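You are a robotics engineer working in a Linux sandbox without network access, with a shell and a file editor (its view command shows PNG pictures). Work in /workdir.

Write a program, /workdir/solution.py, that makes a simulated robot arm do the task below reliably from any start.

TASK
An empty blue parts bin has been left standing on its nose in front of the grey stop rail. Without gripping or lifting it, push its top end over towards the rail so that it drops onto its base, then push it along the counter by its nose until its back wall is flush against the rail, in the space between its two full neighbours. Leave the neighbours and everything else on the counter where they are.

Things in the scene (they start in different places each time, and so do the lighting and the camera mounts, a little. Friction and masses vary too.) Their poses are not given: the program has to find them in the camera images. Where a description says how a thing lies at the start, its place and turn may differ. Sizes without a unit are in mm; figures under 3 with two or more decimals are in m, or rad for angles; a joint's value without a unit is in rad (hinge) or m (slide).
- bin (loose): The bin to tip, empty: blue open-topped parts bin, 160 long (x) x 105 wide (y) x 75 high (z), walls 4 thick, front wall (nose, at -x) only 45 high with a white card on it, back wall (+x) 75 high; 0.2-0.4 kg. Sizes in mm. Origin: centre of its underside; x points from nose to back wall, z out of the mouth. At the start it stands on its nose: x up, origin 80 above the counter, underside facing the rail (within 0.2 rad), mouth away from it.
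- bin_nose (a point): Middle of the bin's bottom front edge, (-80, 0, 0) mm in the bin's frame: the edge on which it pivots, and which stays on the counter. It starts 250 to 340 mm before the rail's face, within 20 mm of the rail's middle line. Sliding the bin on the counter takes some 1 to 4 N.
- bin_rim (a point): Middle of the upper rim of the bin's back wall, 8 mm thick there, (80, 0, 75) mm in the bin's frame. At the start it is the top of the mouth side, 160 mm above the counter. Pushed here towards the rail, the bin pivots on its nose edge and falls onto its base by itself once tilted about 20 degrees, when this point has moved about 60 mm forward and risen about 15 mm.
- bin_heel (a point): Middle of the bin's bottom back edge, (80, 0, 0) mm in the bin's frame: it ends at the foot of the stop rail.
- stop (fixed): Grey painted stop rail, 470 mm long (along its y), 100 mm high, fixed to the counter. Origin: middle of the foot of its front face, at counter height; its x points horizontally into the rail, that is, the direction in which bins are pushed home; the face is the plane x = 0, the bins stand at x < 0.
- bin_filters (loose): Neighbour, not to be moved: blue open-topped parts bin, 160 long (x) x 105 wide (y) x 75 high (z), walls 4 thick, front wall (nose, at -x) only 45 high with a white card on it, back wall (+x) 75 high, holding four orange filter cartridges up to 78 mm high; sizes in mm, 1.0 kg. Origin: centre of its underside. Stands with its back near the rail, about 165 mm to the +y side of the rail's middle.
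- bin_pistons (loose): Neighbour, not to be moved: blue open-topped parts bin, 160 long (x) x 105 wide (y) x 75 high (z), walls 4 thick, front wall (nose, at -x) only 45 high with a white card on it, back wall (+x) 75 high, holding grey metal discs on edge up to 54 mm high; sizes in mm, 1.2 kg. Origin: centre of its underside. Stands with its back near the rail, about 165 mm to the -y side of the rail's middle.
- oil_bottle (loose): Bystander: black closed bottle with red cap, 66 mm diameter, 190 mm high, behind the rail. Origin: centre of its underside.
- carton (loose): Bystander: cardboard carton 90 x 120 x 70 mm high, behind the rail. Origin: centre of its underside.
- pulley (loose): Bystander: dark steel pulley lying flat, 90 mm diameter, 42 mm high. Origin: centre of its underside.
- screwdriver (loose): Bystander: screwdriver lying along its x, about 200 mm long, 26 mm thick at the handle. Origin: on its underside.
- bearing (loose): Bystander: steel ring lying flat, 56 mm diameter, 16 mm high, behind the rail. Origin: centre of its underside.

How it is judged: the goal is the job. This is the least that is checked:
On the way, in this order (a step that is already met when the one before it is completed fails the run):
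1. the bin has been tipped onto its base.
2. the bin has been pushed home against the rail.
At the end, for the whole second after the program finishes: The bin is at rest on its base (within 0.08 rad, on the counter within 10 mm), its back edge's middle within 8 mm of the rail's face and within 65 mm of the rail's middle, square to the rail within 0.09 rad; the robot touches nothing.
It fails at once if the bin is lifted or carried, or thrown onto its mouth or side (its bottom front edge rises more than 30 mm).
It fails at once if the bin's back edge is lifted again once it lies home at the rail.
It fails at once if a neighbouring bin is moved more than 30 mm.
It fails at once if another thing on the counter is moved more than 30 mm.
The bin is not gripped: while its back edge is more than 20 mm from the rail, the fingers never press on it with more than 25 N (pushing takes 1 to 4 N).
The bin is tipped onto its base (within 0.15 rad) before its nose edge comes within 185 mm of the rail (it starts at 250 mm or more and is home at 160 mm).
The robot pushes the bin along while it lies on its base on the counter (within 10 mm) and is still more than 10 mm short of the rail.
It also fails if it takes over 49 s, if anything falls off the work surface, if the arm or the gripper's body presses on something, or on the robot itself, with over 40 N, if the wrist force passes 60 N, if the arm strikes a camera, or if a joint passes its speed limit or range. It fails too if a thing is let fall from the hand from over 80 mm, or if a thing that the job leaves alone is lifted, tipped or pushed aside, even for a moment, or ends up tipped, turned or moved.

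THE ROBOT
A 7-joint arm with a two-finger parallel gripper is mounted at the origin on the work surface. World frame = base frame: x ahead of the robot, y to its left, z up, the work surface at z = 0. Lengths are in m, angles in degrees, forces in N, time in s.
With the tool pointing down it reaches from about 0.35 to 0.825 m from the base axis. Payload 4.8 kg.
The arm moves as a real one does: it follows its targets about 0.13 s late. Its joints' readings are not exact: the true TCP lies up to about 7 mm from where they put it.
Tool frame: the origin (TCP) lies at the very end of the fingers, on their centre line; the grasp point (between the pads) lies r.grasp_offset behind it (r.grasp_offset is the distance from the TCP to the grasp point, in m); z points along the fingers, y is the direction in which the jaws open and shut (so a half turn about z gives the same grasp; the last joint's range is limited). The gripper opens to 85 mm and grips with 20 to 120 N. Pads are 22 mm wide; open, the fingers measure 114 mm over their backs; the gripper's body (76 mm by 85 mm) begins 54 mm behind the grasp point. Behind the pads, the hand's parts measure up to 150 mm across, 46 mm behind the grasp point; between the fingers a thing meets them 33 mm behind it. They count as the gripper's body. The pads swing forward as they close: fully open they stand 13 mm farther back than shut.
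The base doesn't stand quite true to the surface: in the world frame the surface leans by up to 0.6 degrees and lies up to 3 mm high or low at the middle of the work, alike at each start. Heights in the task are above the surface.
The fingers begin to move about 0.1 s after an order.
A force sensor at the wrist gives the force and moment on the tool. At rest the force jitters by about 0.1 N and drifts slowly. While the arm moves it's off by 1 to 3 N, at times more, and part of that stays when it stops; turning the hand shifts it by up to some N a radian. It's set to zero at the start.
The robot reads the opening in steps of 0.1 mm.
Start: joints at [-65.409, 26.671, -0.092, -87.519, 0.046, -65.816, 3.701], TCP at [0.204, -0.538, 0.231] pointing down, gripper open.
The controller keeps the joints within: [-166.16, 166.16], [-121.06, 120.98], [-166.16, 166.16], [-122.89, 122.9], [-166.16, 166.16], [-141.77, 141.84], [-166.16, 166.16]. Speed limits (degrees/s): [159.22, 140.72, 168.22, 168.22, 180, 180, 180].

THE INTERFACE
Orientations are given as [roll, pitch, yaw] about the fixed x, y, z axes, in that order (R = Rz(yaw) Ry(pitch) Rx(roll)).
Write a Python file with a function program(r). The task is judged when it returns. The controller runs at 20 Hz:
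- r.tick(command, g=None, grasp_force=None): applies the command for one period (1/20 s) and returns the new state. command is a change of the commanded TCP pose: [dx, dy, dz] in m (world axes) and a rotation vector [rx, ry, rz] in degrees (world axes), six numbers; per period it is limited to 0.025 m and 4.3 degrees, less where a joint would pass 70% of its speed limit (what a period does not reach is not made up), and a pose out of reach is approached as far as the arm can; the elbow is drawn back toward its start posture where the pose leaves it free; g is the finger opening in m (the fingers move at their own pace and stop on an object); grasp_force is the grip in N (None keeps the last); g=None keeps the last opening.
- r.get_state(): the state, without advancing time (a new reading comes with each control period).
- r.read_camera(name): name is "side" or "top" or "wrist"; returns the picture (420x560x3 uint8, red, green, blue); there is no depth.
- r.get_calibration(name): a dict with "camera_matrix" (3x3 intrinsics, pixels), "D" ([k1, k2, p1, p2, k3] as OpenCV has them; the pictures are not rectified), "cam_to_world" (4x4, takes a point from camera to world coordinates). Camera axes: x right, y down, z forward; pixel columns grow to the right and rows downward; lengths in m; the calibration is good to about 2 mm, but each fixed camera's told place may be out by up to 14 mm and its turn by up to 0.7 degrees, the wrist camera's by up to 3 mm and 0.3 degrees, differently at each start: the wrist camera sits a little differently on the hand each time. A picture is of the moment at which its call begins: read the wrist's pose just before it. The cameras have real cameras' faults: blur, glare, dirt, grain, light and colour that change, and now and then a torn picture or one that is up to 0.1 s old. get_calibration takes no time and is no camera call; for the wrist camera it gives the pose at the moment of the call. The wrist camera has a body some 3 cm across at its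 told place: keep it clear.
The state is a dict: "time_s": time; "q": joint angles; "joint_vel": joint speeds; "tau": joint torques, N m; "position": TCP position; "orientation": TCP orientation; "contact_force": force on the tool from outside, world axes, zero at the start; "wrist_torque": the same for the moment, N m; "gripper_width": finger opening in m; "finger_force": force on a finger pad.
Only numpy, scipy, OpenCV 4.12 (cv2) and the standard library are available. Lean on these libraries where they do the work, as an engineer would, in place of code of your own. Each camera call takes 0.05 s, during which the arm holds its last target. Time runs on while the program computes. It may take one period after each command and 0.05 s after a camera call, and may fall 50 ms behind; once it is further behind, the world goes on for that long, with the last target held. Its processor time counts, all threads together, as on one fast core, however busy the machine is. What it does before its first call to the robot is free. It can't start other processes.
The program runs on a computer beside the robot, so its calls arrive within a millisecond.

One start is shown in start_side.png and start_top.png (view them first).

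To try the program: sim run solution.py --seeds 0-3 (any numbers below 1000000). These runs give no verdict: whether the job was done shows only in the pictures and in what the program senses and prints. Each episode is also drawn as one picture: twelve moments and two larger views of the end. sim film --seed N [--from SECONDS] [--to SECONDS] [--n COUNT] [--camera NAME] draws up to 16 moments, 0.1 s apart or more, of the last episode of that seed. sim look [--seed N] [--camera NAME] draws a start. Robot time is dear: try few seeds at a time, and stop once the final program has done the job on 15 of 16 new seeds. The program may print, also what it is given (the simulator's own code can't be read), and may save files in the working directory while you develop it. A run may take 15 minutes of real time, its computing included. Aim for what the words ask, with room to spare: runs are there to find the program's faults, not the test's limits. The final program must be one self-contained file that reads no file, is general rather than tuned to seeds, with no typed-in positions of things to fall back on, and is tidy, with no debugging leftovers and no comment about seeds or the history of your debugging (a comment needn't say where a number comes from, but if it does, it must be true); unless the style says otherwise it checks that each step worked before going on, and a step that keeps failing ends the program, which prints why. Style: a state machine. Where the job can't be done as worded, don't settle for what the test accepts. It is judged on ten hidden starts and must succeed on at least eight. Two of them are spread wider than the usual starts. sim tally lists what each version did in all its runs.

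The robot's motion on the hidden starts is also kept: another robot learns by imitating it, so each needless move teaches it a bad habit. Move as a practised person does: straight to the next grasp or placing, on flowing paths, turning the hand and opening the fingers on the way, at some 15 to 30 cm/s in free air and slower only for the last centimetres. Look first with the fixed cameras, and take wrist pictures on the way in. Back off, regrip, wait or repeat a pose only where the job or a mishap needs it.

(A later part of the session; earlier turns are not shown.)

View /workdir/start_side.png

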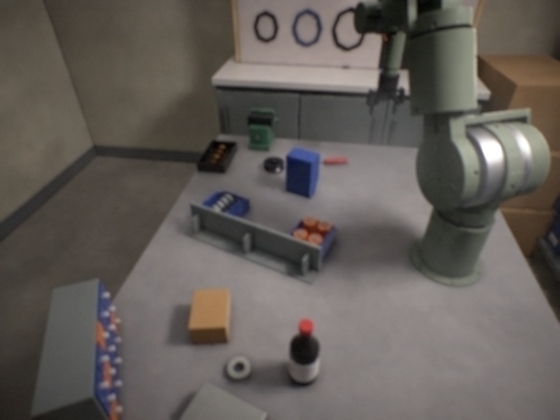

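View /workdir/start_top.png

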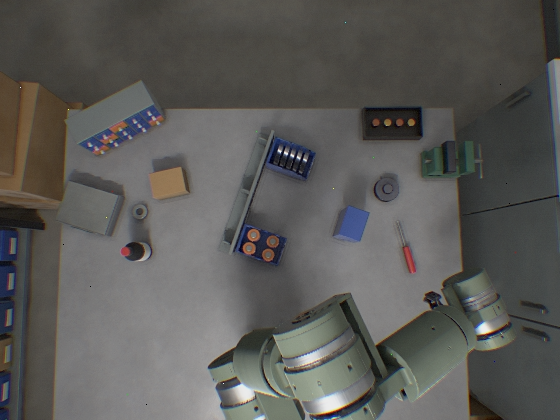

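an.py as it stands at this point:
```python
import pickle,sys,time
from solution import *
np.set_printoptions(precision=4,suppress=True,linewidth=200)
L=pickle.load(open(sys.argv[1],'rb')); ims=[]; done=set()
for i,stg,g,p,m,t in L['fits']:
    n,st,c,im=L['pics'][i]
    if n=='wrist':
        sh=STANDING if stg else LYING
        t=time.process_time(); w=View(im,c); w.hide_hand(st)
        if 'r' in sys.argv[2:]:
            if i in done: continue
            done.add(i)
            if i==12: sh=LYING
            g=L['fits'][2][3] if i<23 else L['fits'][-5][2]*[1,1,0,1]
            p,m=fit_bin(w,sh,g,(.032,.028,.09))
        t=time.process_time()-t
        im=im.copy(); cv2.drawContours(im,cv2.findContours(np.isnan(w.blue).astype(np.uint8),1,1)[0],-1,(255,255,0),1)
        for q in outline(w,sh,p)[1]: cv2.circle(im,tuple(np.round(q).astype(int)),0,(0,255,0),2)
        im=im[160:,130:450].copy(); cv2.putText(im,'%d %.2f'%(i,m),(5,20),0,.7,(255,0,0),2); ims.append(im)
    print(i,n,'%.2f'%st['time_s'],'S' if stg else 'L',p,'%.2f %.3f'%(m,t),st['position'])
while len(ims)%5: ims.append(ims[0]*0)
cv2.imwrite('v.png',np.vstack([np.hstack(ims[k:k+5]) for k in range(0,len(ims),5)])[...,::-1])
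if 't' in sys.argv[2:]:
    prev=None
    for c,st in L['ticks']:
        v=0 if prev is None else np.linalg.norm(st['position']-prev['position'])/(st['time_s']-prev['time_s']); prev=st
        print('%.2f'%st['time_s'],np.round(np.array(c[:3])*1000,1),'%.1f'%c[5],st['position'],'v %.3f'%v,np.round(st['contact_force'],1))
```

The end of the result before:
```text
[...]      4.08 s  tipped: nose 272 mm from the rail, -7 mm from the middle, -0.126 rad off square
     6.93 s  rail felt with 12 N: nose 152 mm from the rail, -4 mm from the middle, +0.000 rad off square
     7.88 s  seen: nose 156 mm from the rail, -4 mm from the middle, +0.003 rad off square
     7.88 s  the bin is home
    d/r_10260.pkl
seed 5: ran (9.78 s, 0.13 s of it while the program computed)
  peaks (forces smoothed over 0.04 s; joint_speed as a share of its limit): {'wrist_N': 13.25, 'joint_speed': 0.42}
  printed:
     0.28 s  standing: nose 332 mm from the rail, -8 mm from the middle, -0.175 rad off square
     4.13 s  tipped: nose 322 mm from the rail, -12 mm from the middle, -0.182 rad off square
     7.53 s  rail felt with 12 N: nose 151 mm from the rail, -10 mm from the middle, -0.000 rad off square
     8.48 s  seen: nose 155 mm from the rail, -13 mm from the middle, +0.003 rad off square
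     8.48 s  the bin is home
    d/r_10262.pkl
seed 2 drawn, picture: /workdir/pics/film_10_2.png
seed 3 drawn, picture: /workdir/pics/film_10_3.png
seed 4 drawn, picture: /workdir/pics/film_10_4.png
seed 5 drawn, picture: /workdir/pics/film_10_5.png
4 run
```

```bash
cd /workdir; python3 an.py d/r_10262.pkl t | sed -n '1,18p;45,200p'; sim film --seed 5 --from 2.6 --to 5.0 --n 16 --camera side
```

View /workdir/v.png

View /workdir/pics/film_10_5.png

```text
2 top 0.10 L [0.3799 0.0011 0.     1.2514] 1.00 0.040 [ 0.204  -0.5371  0.2306]
2 top 0.10 L [ 0.7008 -0.0914  0.      1.2996] 0.97 0.024 [ 0.204  -0.5371  0.2306]
2 top 0.10 L [ 0.5019 -0.1987  0.      1.1003] 1.00 0.012 [ 0.204  -0.5371  0.2306]
3 wrist 1.68 S [ 0.5101 -0.2047  0.      1.0959] 0.93 0.008 [ 0.4067 -0.3607  0.2331]
4 wrist 1.83 S [ 0.5099 -0.2035  0.      1.104 ] 0.94 0.006 [ 0.4249 -0.3416  0.2297]
5 wrist 1.98 S [ 0.5103 -0.2025  0.      1.1015] 0.88 0.005 [ 0.4442 -0.3275  0.218 ]
6 wrist 2.13 S [ 0.511  -0.2026  0.      1.0969] 0.82 0.004 [ 0.4519 -0.3181  0.1917]
7 wrist 3.78 L [ 0.5161 -0.1939  0.      1.0842] 1.00 0.004 [ 0.5076 -0.225   0.1443]
8 wrist 3.93 L [ 0.5171 -0.1945  0.      1.0935] 0.99 0.004 [ 0.4991 -0.2328  0.1201]
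9 wrist 4.08 L [ 0.5168 -0.1949  0.      1.0939] 0.96 0.004 [ 0.4964 -0.2325  0.0927]
10 wrist 8.08 L [ 0.5663 -0.0355  0.      1.2806] 0.98 0.004 [ 0.5553 -0.064   0.0448]
11 wrist 8.23 L [ 0.5669 -0.0351  0.      1.2785] 0.93 0.004 [ 0.5539 -0.0676  0.0719]
12 wrist 8.38 L [ 0.5689 -0.0356  0.      1.2694] 0.94 0.004 [ 0.5503 -0.068   0.0934]
0.33 [1.9 1.5 0.1] -0.5 [ 0.204  -0.5371  0.2306] v 0.000 [ 0.  -0.1  0.1]
0.38 [1.9 1.5 0.1] -0.5 [ 0.2039 -0.5371  0.2306] v 0.001 [-0.3 -0.   0.2]
0.43 [2.9 2.4 0.1] -0.9 [ 0.2046 -0.5368  0.2306] v 0.015 [-0.6  0.2  0.1]
0.48 [5.  4.1 0.1] -1.5 [ 0.2063 -0.5361  0.2306] v 0.036 [-0.9 -0.2 -0.2]
0.53 [6.4 5.3 0.2] -1.9 [ 0.2088 -0.5348  0.2308] v 0.057 [-0.6 -0.4 -0.3]
1.98 [ 1.7  1.6 -7.7] 0.0 [ 0.4442 -0.3275  0.218 ] v 0.175 [ 0.4 -0.2  1.8]
2.08 [  2.    2.  -15.8] 0.1 [ 0.4508 -0.3205  0.201 ] v 0.195 [1.6 0.8 0.8]
2.13 [ 0.5  0.5 -7.8] 0.0 [ 0.4519 -0.3181  0.1917] v 0.193 [0.3 0.4 0.6]
2.23 [ 0.5  0.9 -7.6] -0.0 [ 0.4522 -0.3155  0.173 ] v 0.189 [ 0.6  0.1 -0.7]
2.28 [ 0.8  1.6 -7.7] -0.0 [ 0.4517 -0.3145  0.1658] v 0.147 [-0.3  0.1 -0.4]
2.33 [ 1.3  2.6 -7. ] -0.0 [ 0.4524 -0.3143  0.1597] v 0.123 [-0.3 -0.5 -0.2]
2.38 [ 1.7  3.4 -4.9] -0.0 [ 0.4538 -0.3137  0.154 ] v 0.117 [ 0.1 -1.   0.4]
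2.43 [ 2.1  4.3 -3. ] -0.0 [ 0.4551 -0.312   0.1485] v 0.119 [-0.2 -1.4 -0.2]
2.48 [ 2.7  5.3 -1.7] -0.0 [ 0.4562 -0.3089  0.1432] v 0.124 [ 0.2 -1.2 -0.3]
2.53 [ 2.6  5.2 -0.9] -0.0 [ 0.4577 -0.3046  0.1388] v 0.127 [ 0.1 -0.9 -0.3]
2.58 [ 2.5  5.  -0.1] -0.0 [ 0.4599 -0.2995  0.1357] v 0.127 [ 0.6 -0.4  0.1]
2.63 [2.5 4.9 0.6] -0.0 [ 0.4626 -0.294   0.1339] v 0.128 [-0.   0.2  0.1]
2.68 [2.4 4.8 1.2] -0.0 [ 0.4656 -0.2884  0.1332] v 0.127 [ 0.7 -0.   0.5]
2.73 [2.4 4.7 1.6] -0.0 [ 0.4685 -0.283   0.1328] v 0.123 [ 0.2  0.3 -0. ]
2.78 [2.4 4.6 1.8] -0.0 [ 0.4714 -0.2779  0.1328] v 0.118 [ 0.7  0.  -0. ]
2.83 [2.4 4.6 1.8] -0.0 [ 0.4744 -0.2735  0.1337] v 0.108 [-0.  -0.5  0.4]
2.88 [2.4 4.7 1.6] -0.0 [ 0.4775 -0.2697  0.1353] v 0.104 [-0.5 -0.8 -0. ]
2.93 [2.4 4.7 1.5] -0.0 [ 0.4799 -0.2652  0.1374] v 0.109 [ 1.3 -1.1 -0.3]
2.98 [2.4 4.8 1.3] -0.0 [ 0.4817 -0.2604  0.1398] v 0.113 [ 0.9 -1.   0.4]
3.03 [2.4 4.8 1.1] -0.0 [ 0.4837 -0.2556  0.1421] v 0.114 [ 0.9 -0.8 -0.1]
3.08 [2.5 4.8 1. ] -0.0 [ 0.4858 -0.2508  0.1442] v 0.112 [ 0.  -0.3 -0.2]
3.13 [2.5 4.8 0.8] -0.0 [ 0.4878 -0.2459  0.1459] v 0.110 [ 0.2 -1.   0.5]
3.18 [2.5 4.9 0.6] -0.0 [ 0.4897 -0.241   0.147 ] v 0.109 [ 0.6 -0.8  0.8]
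3.23 [2.5 4.9 0.5] -0.0 [ 0.4916 -0.236   0.1476] v 0.108 [ 0.8 -0.3  0.9]
3.28 [2.5 4.9 0.4] -0.0 [ 0.4935 -0.2308  0.1478] v 0.109 [-0.1 -0.2  0.9]
3.33 [1.9 3.7 0.3] -0.0 [ 0.4953 -0.2258  0.1478] v 0.108 [-0.3 -0.3  0.6]
3.38 [0.9 1.7 0.1] -0.0 [ 0.4978 -0.2211  0.1482] v 0.107 [0.2 0.2 0.3]
3.43 [0.3 0.6 0. ] -0.0 [ 0.5005 -0.2173  0.1488] v 0.094 [-0.1  0.1 -0.1]
3.48 [-0.4 -0.8 -0.5] -0.0 [ 0.5029 -0.2146  0.1494] v 0.071 [-0.1  0.3  0.1]
3.53 [-1.2 -2.3 -1.6] -0.0 [ 0.5043 -0.2134  0.1498] v 0.040 [ 0.7  0.4 -0.1]
3.58 [-1.8 -3.4 -3.2] -0.0 [ 0.5046 -0.2134  0.15  ] v 0.007 [ 0.  -0.7 -0. ]
3.63 [-2.  -4.  -5.3] -0.0 [ 0.5045 -0.2136  0.15  ] v 0.006 [ 0.2  0.3 -0.2]
3.68 [-1.8 -3.6 -6.9] -0.0 [ 0.5048 -0.2157  0.1497] v 0.042 [-0.1  1.1  0.3]
3.73 [-1.4 -2.7 -7.4] -0.0 [ 0.5069 -0.2201  0.1482] v 0.102 [1.4 0.5 0.6]
3.78 [-1.  -2.  -7.7] -0.0 [ 0.5076 -0.225   0.1443] v 0.126 [ 1.4 -0.5  1.1]
3.88 [  1.1   1.6 -15.7] -0.4 [ 0.502  -0.2316  0.1291] v 0.175 [ 0.5 -0.7 -0.5]
3.93 [ 0.4  0.6 -7.9] -0.1 [ 0.4991 -0.2328  0.1201] v 0.191 [-0.9 -1.4  0.7]
4.03 [  1.    0.9 -16. ] -0.1 [ 0.4967 -0.2328  0.1012] v 0.190 [ 0.7 -0.7  0.2]
4.08 [ 0.3  0.2 -8. ] -0.0 [ 0.4964 -0.2325  0.0927] v 0.170 [0.7 0.  0.3]
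4.18 [ 0.3  0.2 -7.6] 0.0 [ 0.4965 -0.2325  0.076 ] v 0.167 [ 0.7 -0.3 -0.3]
4.23 [ 0.3  0.2 -7.9] 0.1 [ 0.4957 -0.2321  0.0691] v 0.140 [ 0.3 -0.   0.1]
4.28 [ 0.3  0.3 -7.7] 0.0 [ 0.4961 -0.2321  0.0631] v 0.120 [0.2 0.1 0.3]
4.33 [ 0.4  0.6 -7.4] 0.0 [ 0.4969 -0.2324  0.0573] v 0.116 [0.7 0.1 0.8]
4.38 [ 0.6  1.  -6.9] 0.0 [ 0.4977 -0.2326  0.0514] v 0.120 [ 0.8 -0.6  0.7]
4.43 [ 1.   1.8 -6.1] 0.0 [ 0.4986 -0.232   0.045 ] v 0.130 [ 0.9 -0.   0.6]
4.48 [ 1.5  2.8 -4.8] 0.0 [ 0.4994 -0.2305  0.0382] v 0.140 [ 0.1  0.1 -0. ]
4.53 [ 1.9  3.6 -3. ] 0.0 [ 0.5002 -0.2281  0.0314] v 0.146 [-0.4 -0.6 -0. ]
4.58 [ 1.9  3.7 -1.5] 0.0 [ 0.5009 -0.2249  0.0251] v 0.141 [ 0.6 -0.3 -0.2]
4.63 [ 1.8  3.5 -0.6] 0.0 [ 0.5018 -0.2211  0.0199] v 0.130 [ 0.9 -0.  -1. ]
4.68 [ 2.  4. -0.] 0.1 [ 0.5029 -0.217   0.0163] v 0.113 [ 0.4 -0.1 -1. ]
4.73 [ 2.2  5.  -0. ] 0.2 [ 0.5043 -0.2127  0.0142] v 0.098 [ 0.1  0.6 -0.4]
4.78 [ 2.1  5.1 -0. ] 0.3 [ 0.5061 -0.2084  0.0137] v 0.095 [-0.7 -0.6 -0.4]
4.83 [ 2.   5.1 -0. ] 0.4 [ 0.5082 -0.2037  0.0137] v 0.102 [-0.2 -0.1 -0.5]
4.88 [ 1.9  5.1 -0. ] 0.4 [ 0.5103 -0.1987  0.0136] v 0.109 [-4.6 -7.6 -0.7]
4.93 [1.9 5.1 0. ] 0.4 [ 0.5125 -0.1934  0.0138] v 0.114 [-0.3  0.1 -0.5]
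4.98 [ 1.9  5.1 -0. ] 0.4 [ 0.5149 -0.188   0.014 ] v 0.117 [-0.3 -0.6 -0.8]
5.03 [1.8 5.1 0. ] 0.4 [ 0.5173 -0.1827  0.0145] v 0.118 [ 0.1 -0.2 -0.9]
5.08 [1.8 5.2 0. ] 0.4 [ 0.5196 -0.1774  0.015 ] v 0.116 [ 0.1  0.3 -0.8]
5.13 [ 1.8  5.2 -0. ] 0.4 [ 0.5218 -0.1721  0.0155] v 0.114 [ 0.7 -0.8 -0.3]
5.18 [1.7 5.2 0. ] 0.4 [ 0.5238 -0.1671  0.0159] v 0.110 [ 0.6 -1.  -0. ]
5.23 [1.7 5.2 0. ] 0.4 [ 0.5257 -0.1624  0.0162] v 0.101 [ 0.4 -0.8 -0.5]
5.28 [1.7 5.2 0. ] 0.4 [ 0.5275 -0.1577  0.0163] v 0.100 [ 0.4 -1.  -0.5]
5.33 [ 1.6  5.2 -0. ] 0.4 [ 0.5291 -0.1528  0.0163] v 0.104 [ 0.4 -0.8 -0.1]
5.38 [1.6 5.2 0. ] 0.4 [ 0.5307 -0.1477  0.0163] v 0.105 [ 0.2 -0.7  0.3]
5.43 [1.6 5.2 0. ] 0.4 [ 0.5323 -0.1427  0.0163] v 0.106 [ 0.1 -1.3  0.4]
5.48 [ 1.5  5.2 -0. ] 0.4 [ 0.5338 -0.1375  0.0162] v 0.107 [ 0.3 -1.2  0.5]
5.53 [1.5 5.3 0. ] 0.4 [ 0.5352 -0.1324  0.0162] v 0.107 [ 0.4 -1.1  0.1]
5.58 [1.5 5.3 0. ] 0.4 [ 0.537  -0.1272  0.0162] v 0.109 [ 0.7 -0.6 -1. ]
5.63 [1.4 5.3 0. ] 0.4 [ 0.5392 -0.1221  0.0165] v 0.112 [-0.3 -1.  -0.9]
5.68 [1.4 5.3 0. ] 0.4 [ 0.5414 -0.1169  0.0167] v 0.113 [ 0.2 -1.1 -0.7]
5.73 [ 1.4  5.3 -0. ] 0.4 [ 0.5436 -0.1118  0.017 ] v 0.111 [ 0.5 -0.3 -0.4]
5.78 [1.3 5.3 0. ] 0.4 [ 0.5455 -0.1066  0.0172] v 0.112 [ 0.5 -0.7  0. ]
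5.83 [1.3 5.3 0. ] 0.4 [ 0.5472 -0.1014  0.0174] v 0.110 [ 0.1 -1.1  0.1]
5.88 [1.3 5.3 0. ] 0.4 [ 0.5489 -0.0961  0.0176] v 0.110 [-0.1 -1.  -0.3]
5.93 [1.2 5.3 0. ] 0.4 [ 0.5502 -0.0908  0.0177] v 0.109 [-0.1 -0.9 -0.2]
5.98 [ 1.2  5.3 -0. ] 0.4 [ 0.5512 -0.0855  0.0179] v 0.109 [ 0.  -1.1 -0. ]
6.03 [1.2 5.2 0. ] 0.4 [ 0.5523 -0.0801  0.0181] v 0.109 [ 0.3 -1.  -0.9]
6.08 [0.8 3.7 0. ] 0.3 [ 0.5535 -0.0748  0.0183] v 0.109 [ 0.6 -0.8 -0.6]
6.13 [0.3 0.9 0. ] 0.0 [ 0.5547 -0.0697  0.0185] v 0.105 [ 0.4 -0.3 -0.7]
6.18 [0.3 0.9 0. ] 0.0 [ 0.5557 -0.0655  0.0187] v 0.088 [ 0.6 -0.6 -0.4]
6.23 [0.3 0.9 0. ] 0.0 [ 0.5563 -0.0626  0.0187] v 0.058 [-0.1 -0.3  0.6]
6.28 [0.3 0.9 0. ] 0.0 [ 0.5566 -0.061   0.0184] v 0.032 [ 0.  -0.5  0.7]
6.33 [0.3 0.9 0. ] 0.0 [ 0.5566 -0.0601  0.018 ] v 0.020 [ 0.1 -1.   0.8]
6.38 [0.3 0.9 0. ] 0.0 [ 0.5565 -0.0595  0.0176] v 0.016 [ 0.2 -1.   0.8]
6.43 [0.3 0.9 0. ] 0.0 [ 0.5565 -0.0588  0.0171] v 0.016 [ 0.2 -1.1  0.7]
6.48 [0.3 0.9 0. ] 0.0 [ 0.5565 -0.0581  0.0167] v 0.016 [ 0.3 -1.3  0.8]
6.53 [0.3 0.9 0. ] 0.0 [ 0.5566 -0.0572  0.0164] v 0.019 [ 0.3 -1.1  0.5]
6.58 [0.3 0.9 0. ] 0.0 [ 0.5568 -0.0562  0.0163] v 0.021 [ 0.1 -1.1  0.9]
6.63 [0.3 0.9 0. ] 0.0 [ 0.5571 -0.0551  0.0162] v 0.022 [ 0.2 -1.   0.9]
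6.68 [0.3 0.9 0. ] 0.0 [ 0.5575 -0.0541  0.0163] v 0.022 [ 0.2 -0.5 -0.3]
6.73 [0.3 0.9 0. ] 0.0 [ 0.5578 -0.0533  0.0164] v 0.015 [ 0.  -0.9 -0.4]
6.78 [0.3 0.9 0. ] 0.0 [ 0.558  -0.0529  0.0166] v 0.011 [-0.  -0.8 -0.6]
6.83 [0.3 0.9 0. ] 0.0 [ 0.5582 -0.0525  0.0167] v 0.010 [ 0.1 -1.  -0.8]
6.88 [0.3 0.9 0. ] 0.0 [ 0.5584 -0.052   0.0168] v 0.011 [ 0.1 -0.7 -0.9]
6.93 [0.3 0.9 0. ] 0.0 [ 0.5587 -0.0514  0.0169] v 0.014 [ 0.1 -0.8 -0.9]
6.98 [0.3 0.9 0. ] 0.0 [ 0.5589 -0.0505  0.0169] v 0.019 [ 0.1 -1.  -0.4]
7.03 [0.3 0.9 0. ] 0.0 [ 0.5592 -0.0493  0.0168] v 0.023 [ 0.1 -1.1  0.6]
7.08 [0.3 0.9 0. ] 0.0 [ 0.5594 -0.0483  0.0168] v 0.020 [-0.2 -1.1  0.7]
7.13 [0.3 0.9 0. ] 0.0 [ 0.5596 -0.0475  0.0168] v 0.018 [-0.3 -1.3  1. ]
7.18 [0.3 0.9 0. ] 0.0 [ 0.5599 -0.0466  0.0168] v 0.018 [-0.4 -1.   1. ]
7.23 [0.3 0.9 0. ] 0.0 [ 0.5601 -0.0457  0.0167] v 0.018 [-0.1 -1.3  0.9]
7.28 [0.3 0.9 0. ] 0.0 [ 0.5603 -0.0448  0.0167] v 0.018 [-0.1 -1.4  1.1]
7.33 [0.3 0.9 0. ] 0.0 [ 0.5606 -0.0439  0.0167] v 0.018 [-0.3 -1.1  1. ]
7.38 [0.3 0.9 0. ] 0.0 [ 0.5608 -0.0431  0.0167] v 0.018 [ 0.1 -1.4  1. ]
7.43 [0.3 0.9 0. ] 0.0 [ 0.5611 -0.0422  0.0167] v 0.019 [-0.  -1.3  1.1]
7.48 [0.3 0.9 0. ] 0.0 [ 0.5613 -0.0413  0.0167] v 0.018 [ 0.2 -1.   1.1]
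7.53 [0.3 0.9 0. ] 0.0 [ 0.5616 -0.0406  0.0167] v 0.015 [ -0.9 -12.4   1.1]
7.58 [-0.5 -2.8  0.7] 0.0 [ 0.5616 -0.0406  0.0168] v 0.002 [ -0.9 -14.5  -1.6]
7.63 [-0.3 -1.  -0. ] 0.0 [ 0.5615 -0.0408  0.0168] v 0.004 [-0.3 -3.9 -1.7]
7.68 [-0.9 -2.9  0.3] 0.0 [ 0.5615 -0.0407  0.0168] v 0.001 [-0.3 -3.5 -2. ]
7.73 [-1.4 -4.5  1.5] 0.0 [ 0.5615 -0.0408  0.0168] v 0.001 [ 0.3 -2.4 -1.8]
7.78 [-1.4 -4.6  3.6] 0.0 [ 0.5614 -0.0414  0.0168] v 0.012 [ 0.5  0.5 -0. ]
7.83 [-1.3 -4.2  6. ] 0.0 [ 0.5606 -0.0436  0.0169] v 0.048 [ 0.2  0.6 -0.8]
7.88 [-0.9 -3.1  7.3] 0.0 [ 0.5592 -0.0475  0.0182] v 0.086 [ 1.  -0.  -0.7]
7.93 [-0.7 -2.2  7.7] 0.0 [ 0.5578 -0.052   0.0217] v 0.117 [ 0.9 -0.2 -1.4]
7.98 [-0.5 -1.6  7.8] 0.0 [ 0.5566 -0.0567  0.0275] v 0.151 [ 0.3 -0.1 -1.2]
8.03 [-0.4 -1.2  7.9] 0.0 [ 0.5558 -0.0609  0.0354] v 0.180 [ 0.7  0.4 -1.1]
8.08 [-0.3 -0.9  7.9] 0.0 [ 0.5553 -0.064   0.0448] v 0.198 [ 0.8 -0.9 -0.3]
8.18 [-0.3 -1.1 16. ] 0.0 [ 0.5551 -0.0672  0.064 ] v 0.194 [ 1.1 -0.4  0.3]
8.23 [-0.1 -0.3  8. ] 0.0 [ 0.5539 -0.0676  0.0719] v 0.160 [ 1.3  0.3 -0.3]
8.33 [-0.1 -0.3 13.5] 0.0 [ 0.5502 -0.0678  0.0866] v 0.152 [0.2 0.3 0.3]
8.38 [-0.  -0.   3.8] 0.0 [ 0.5503 -0.068   0.0934] v 0.136 [ 0.3 -0.1 -1. ]
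8.48 [-0. -0.  2.] 0.0 [ 0.552  -0.0683  0.1061] v 0.128 [0.3 0.  0.8]
picture: /workdir/pics/part_0_5.png
```

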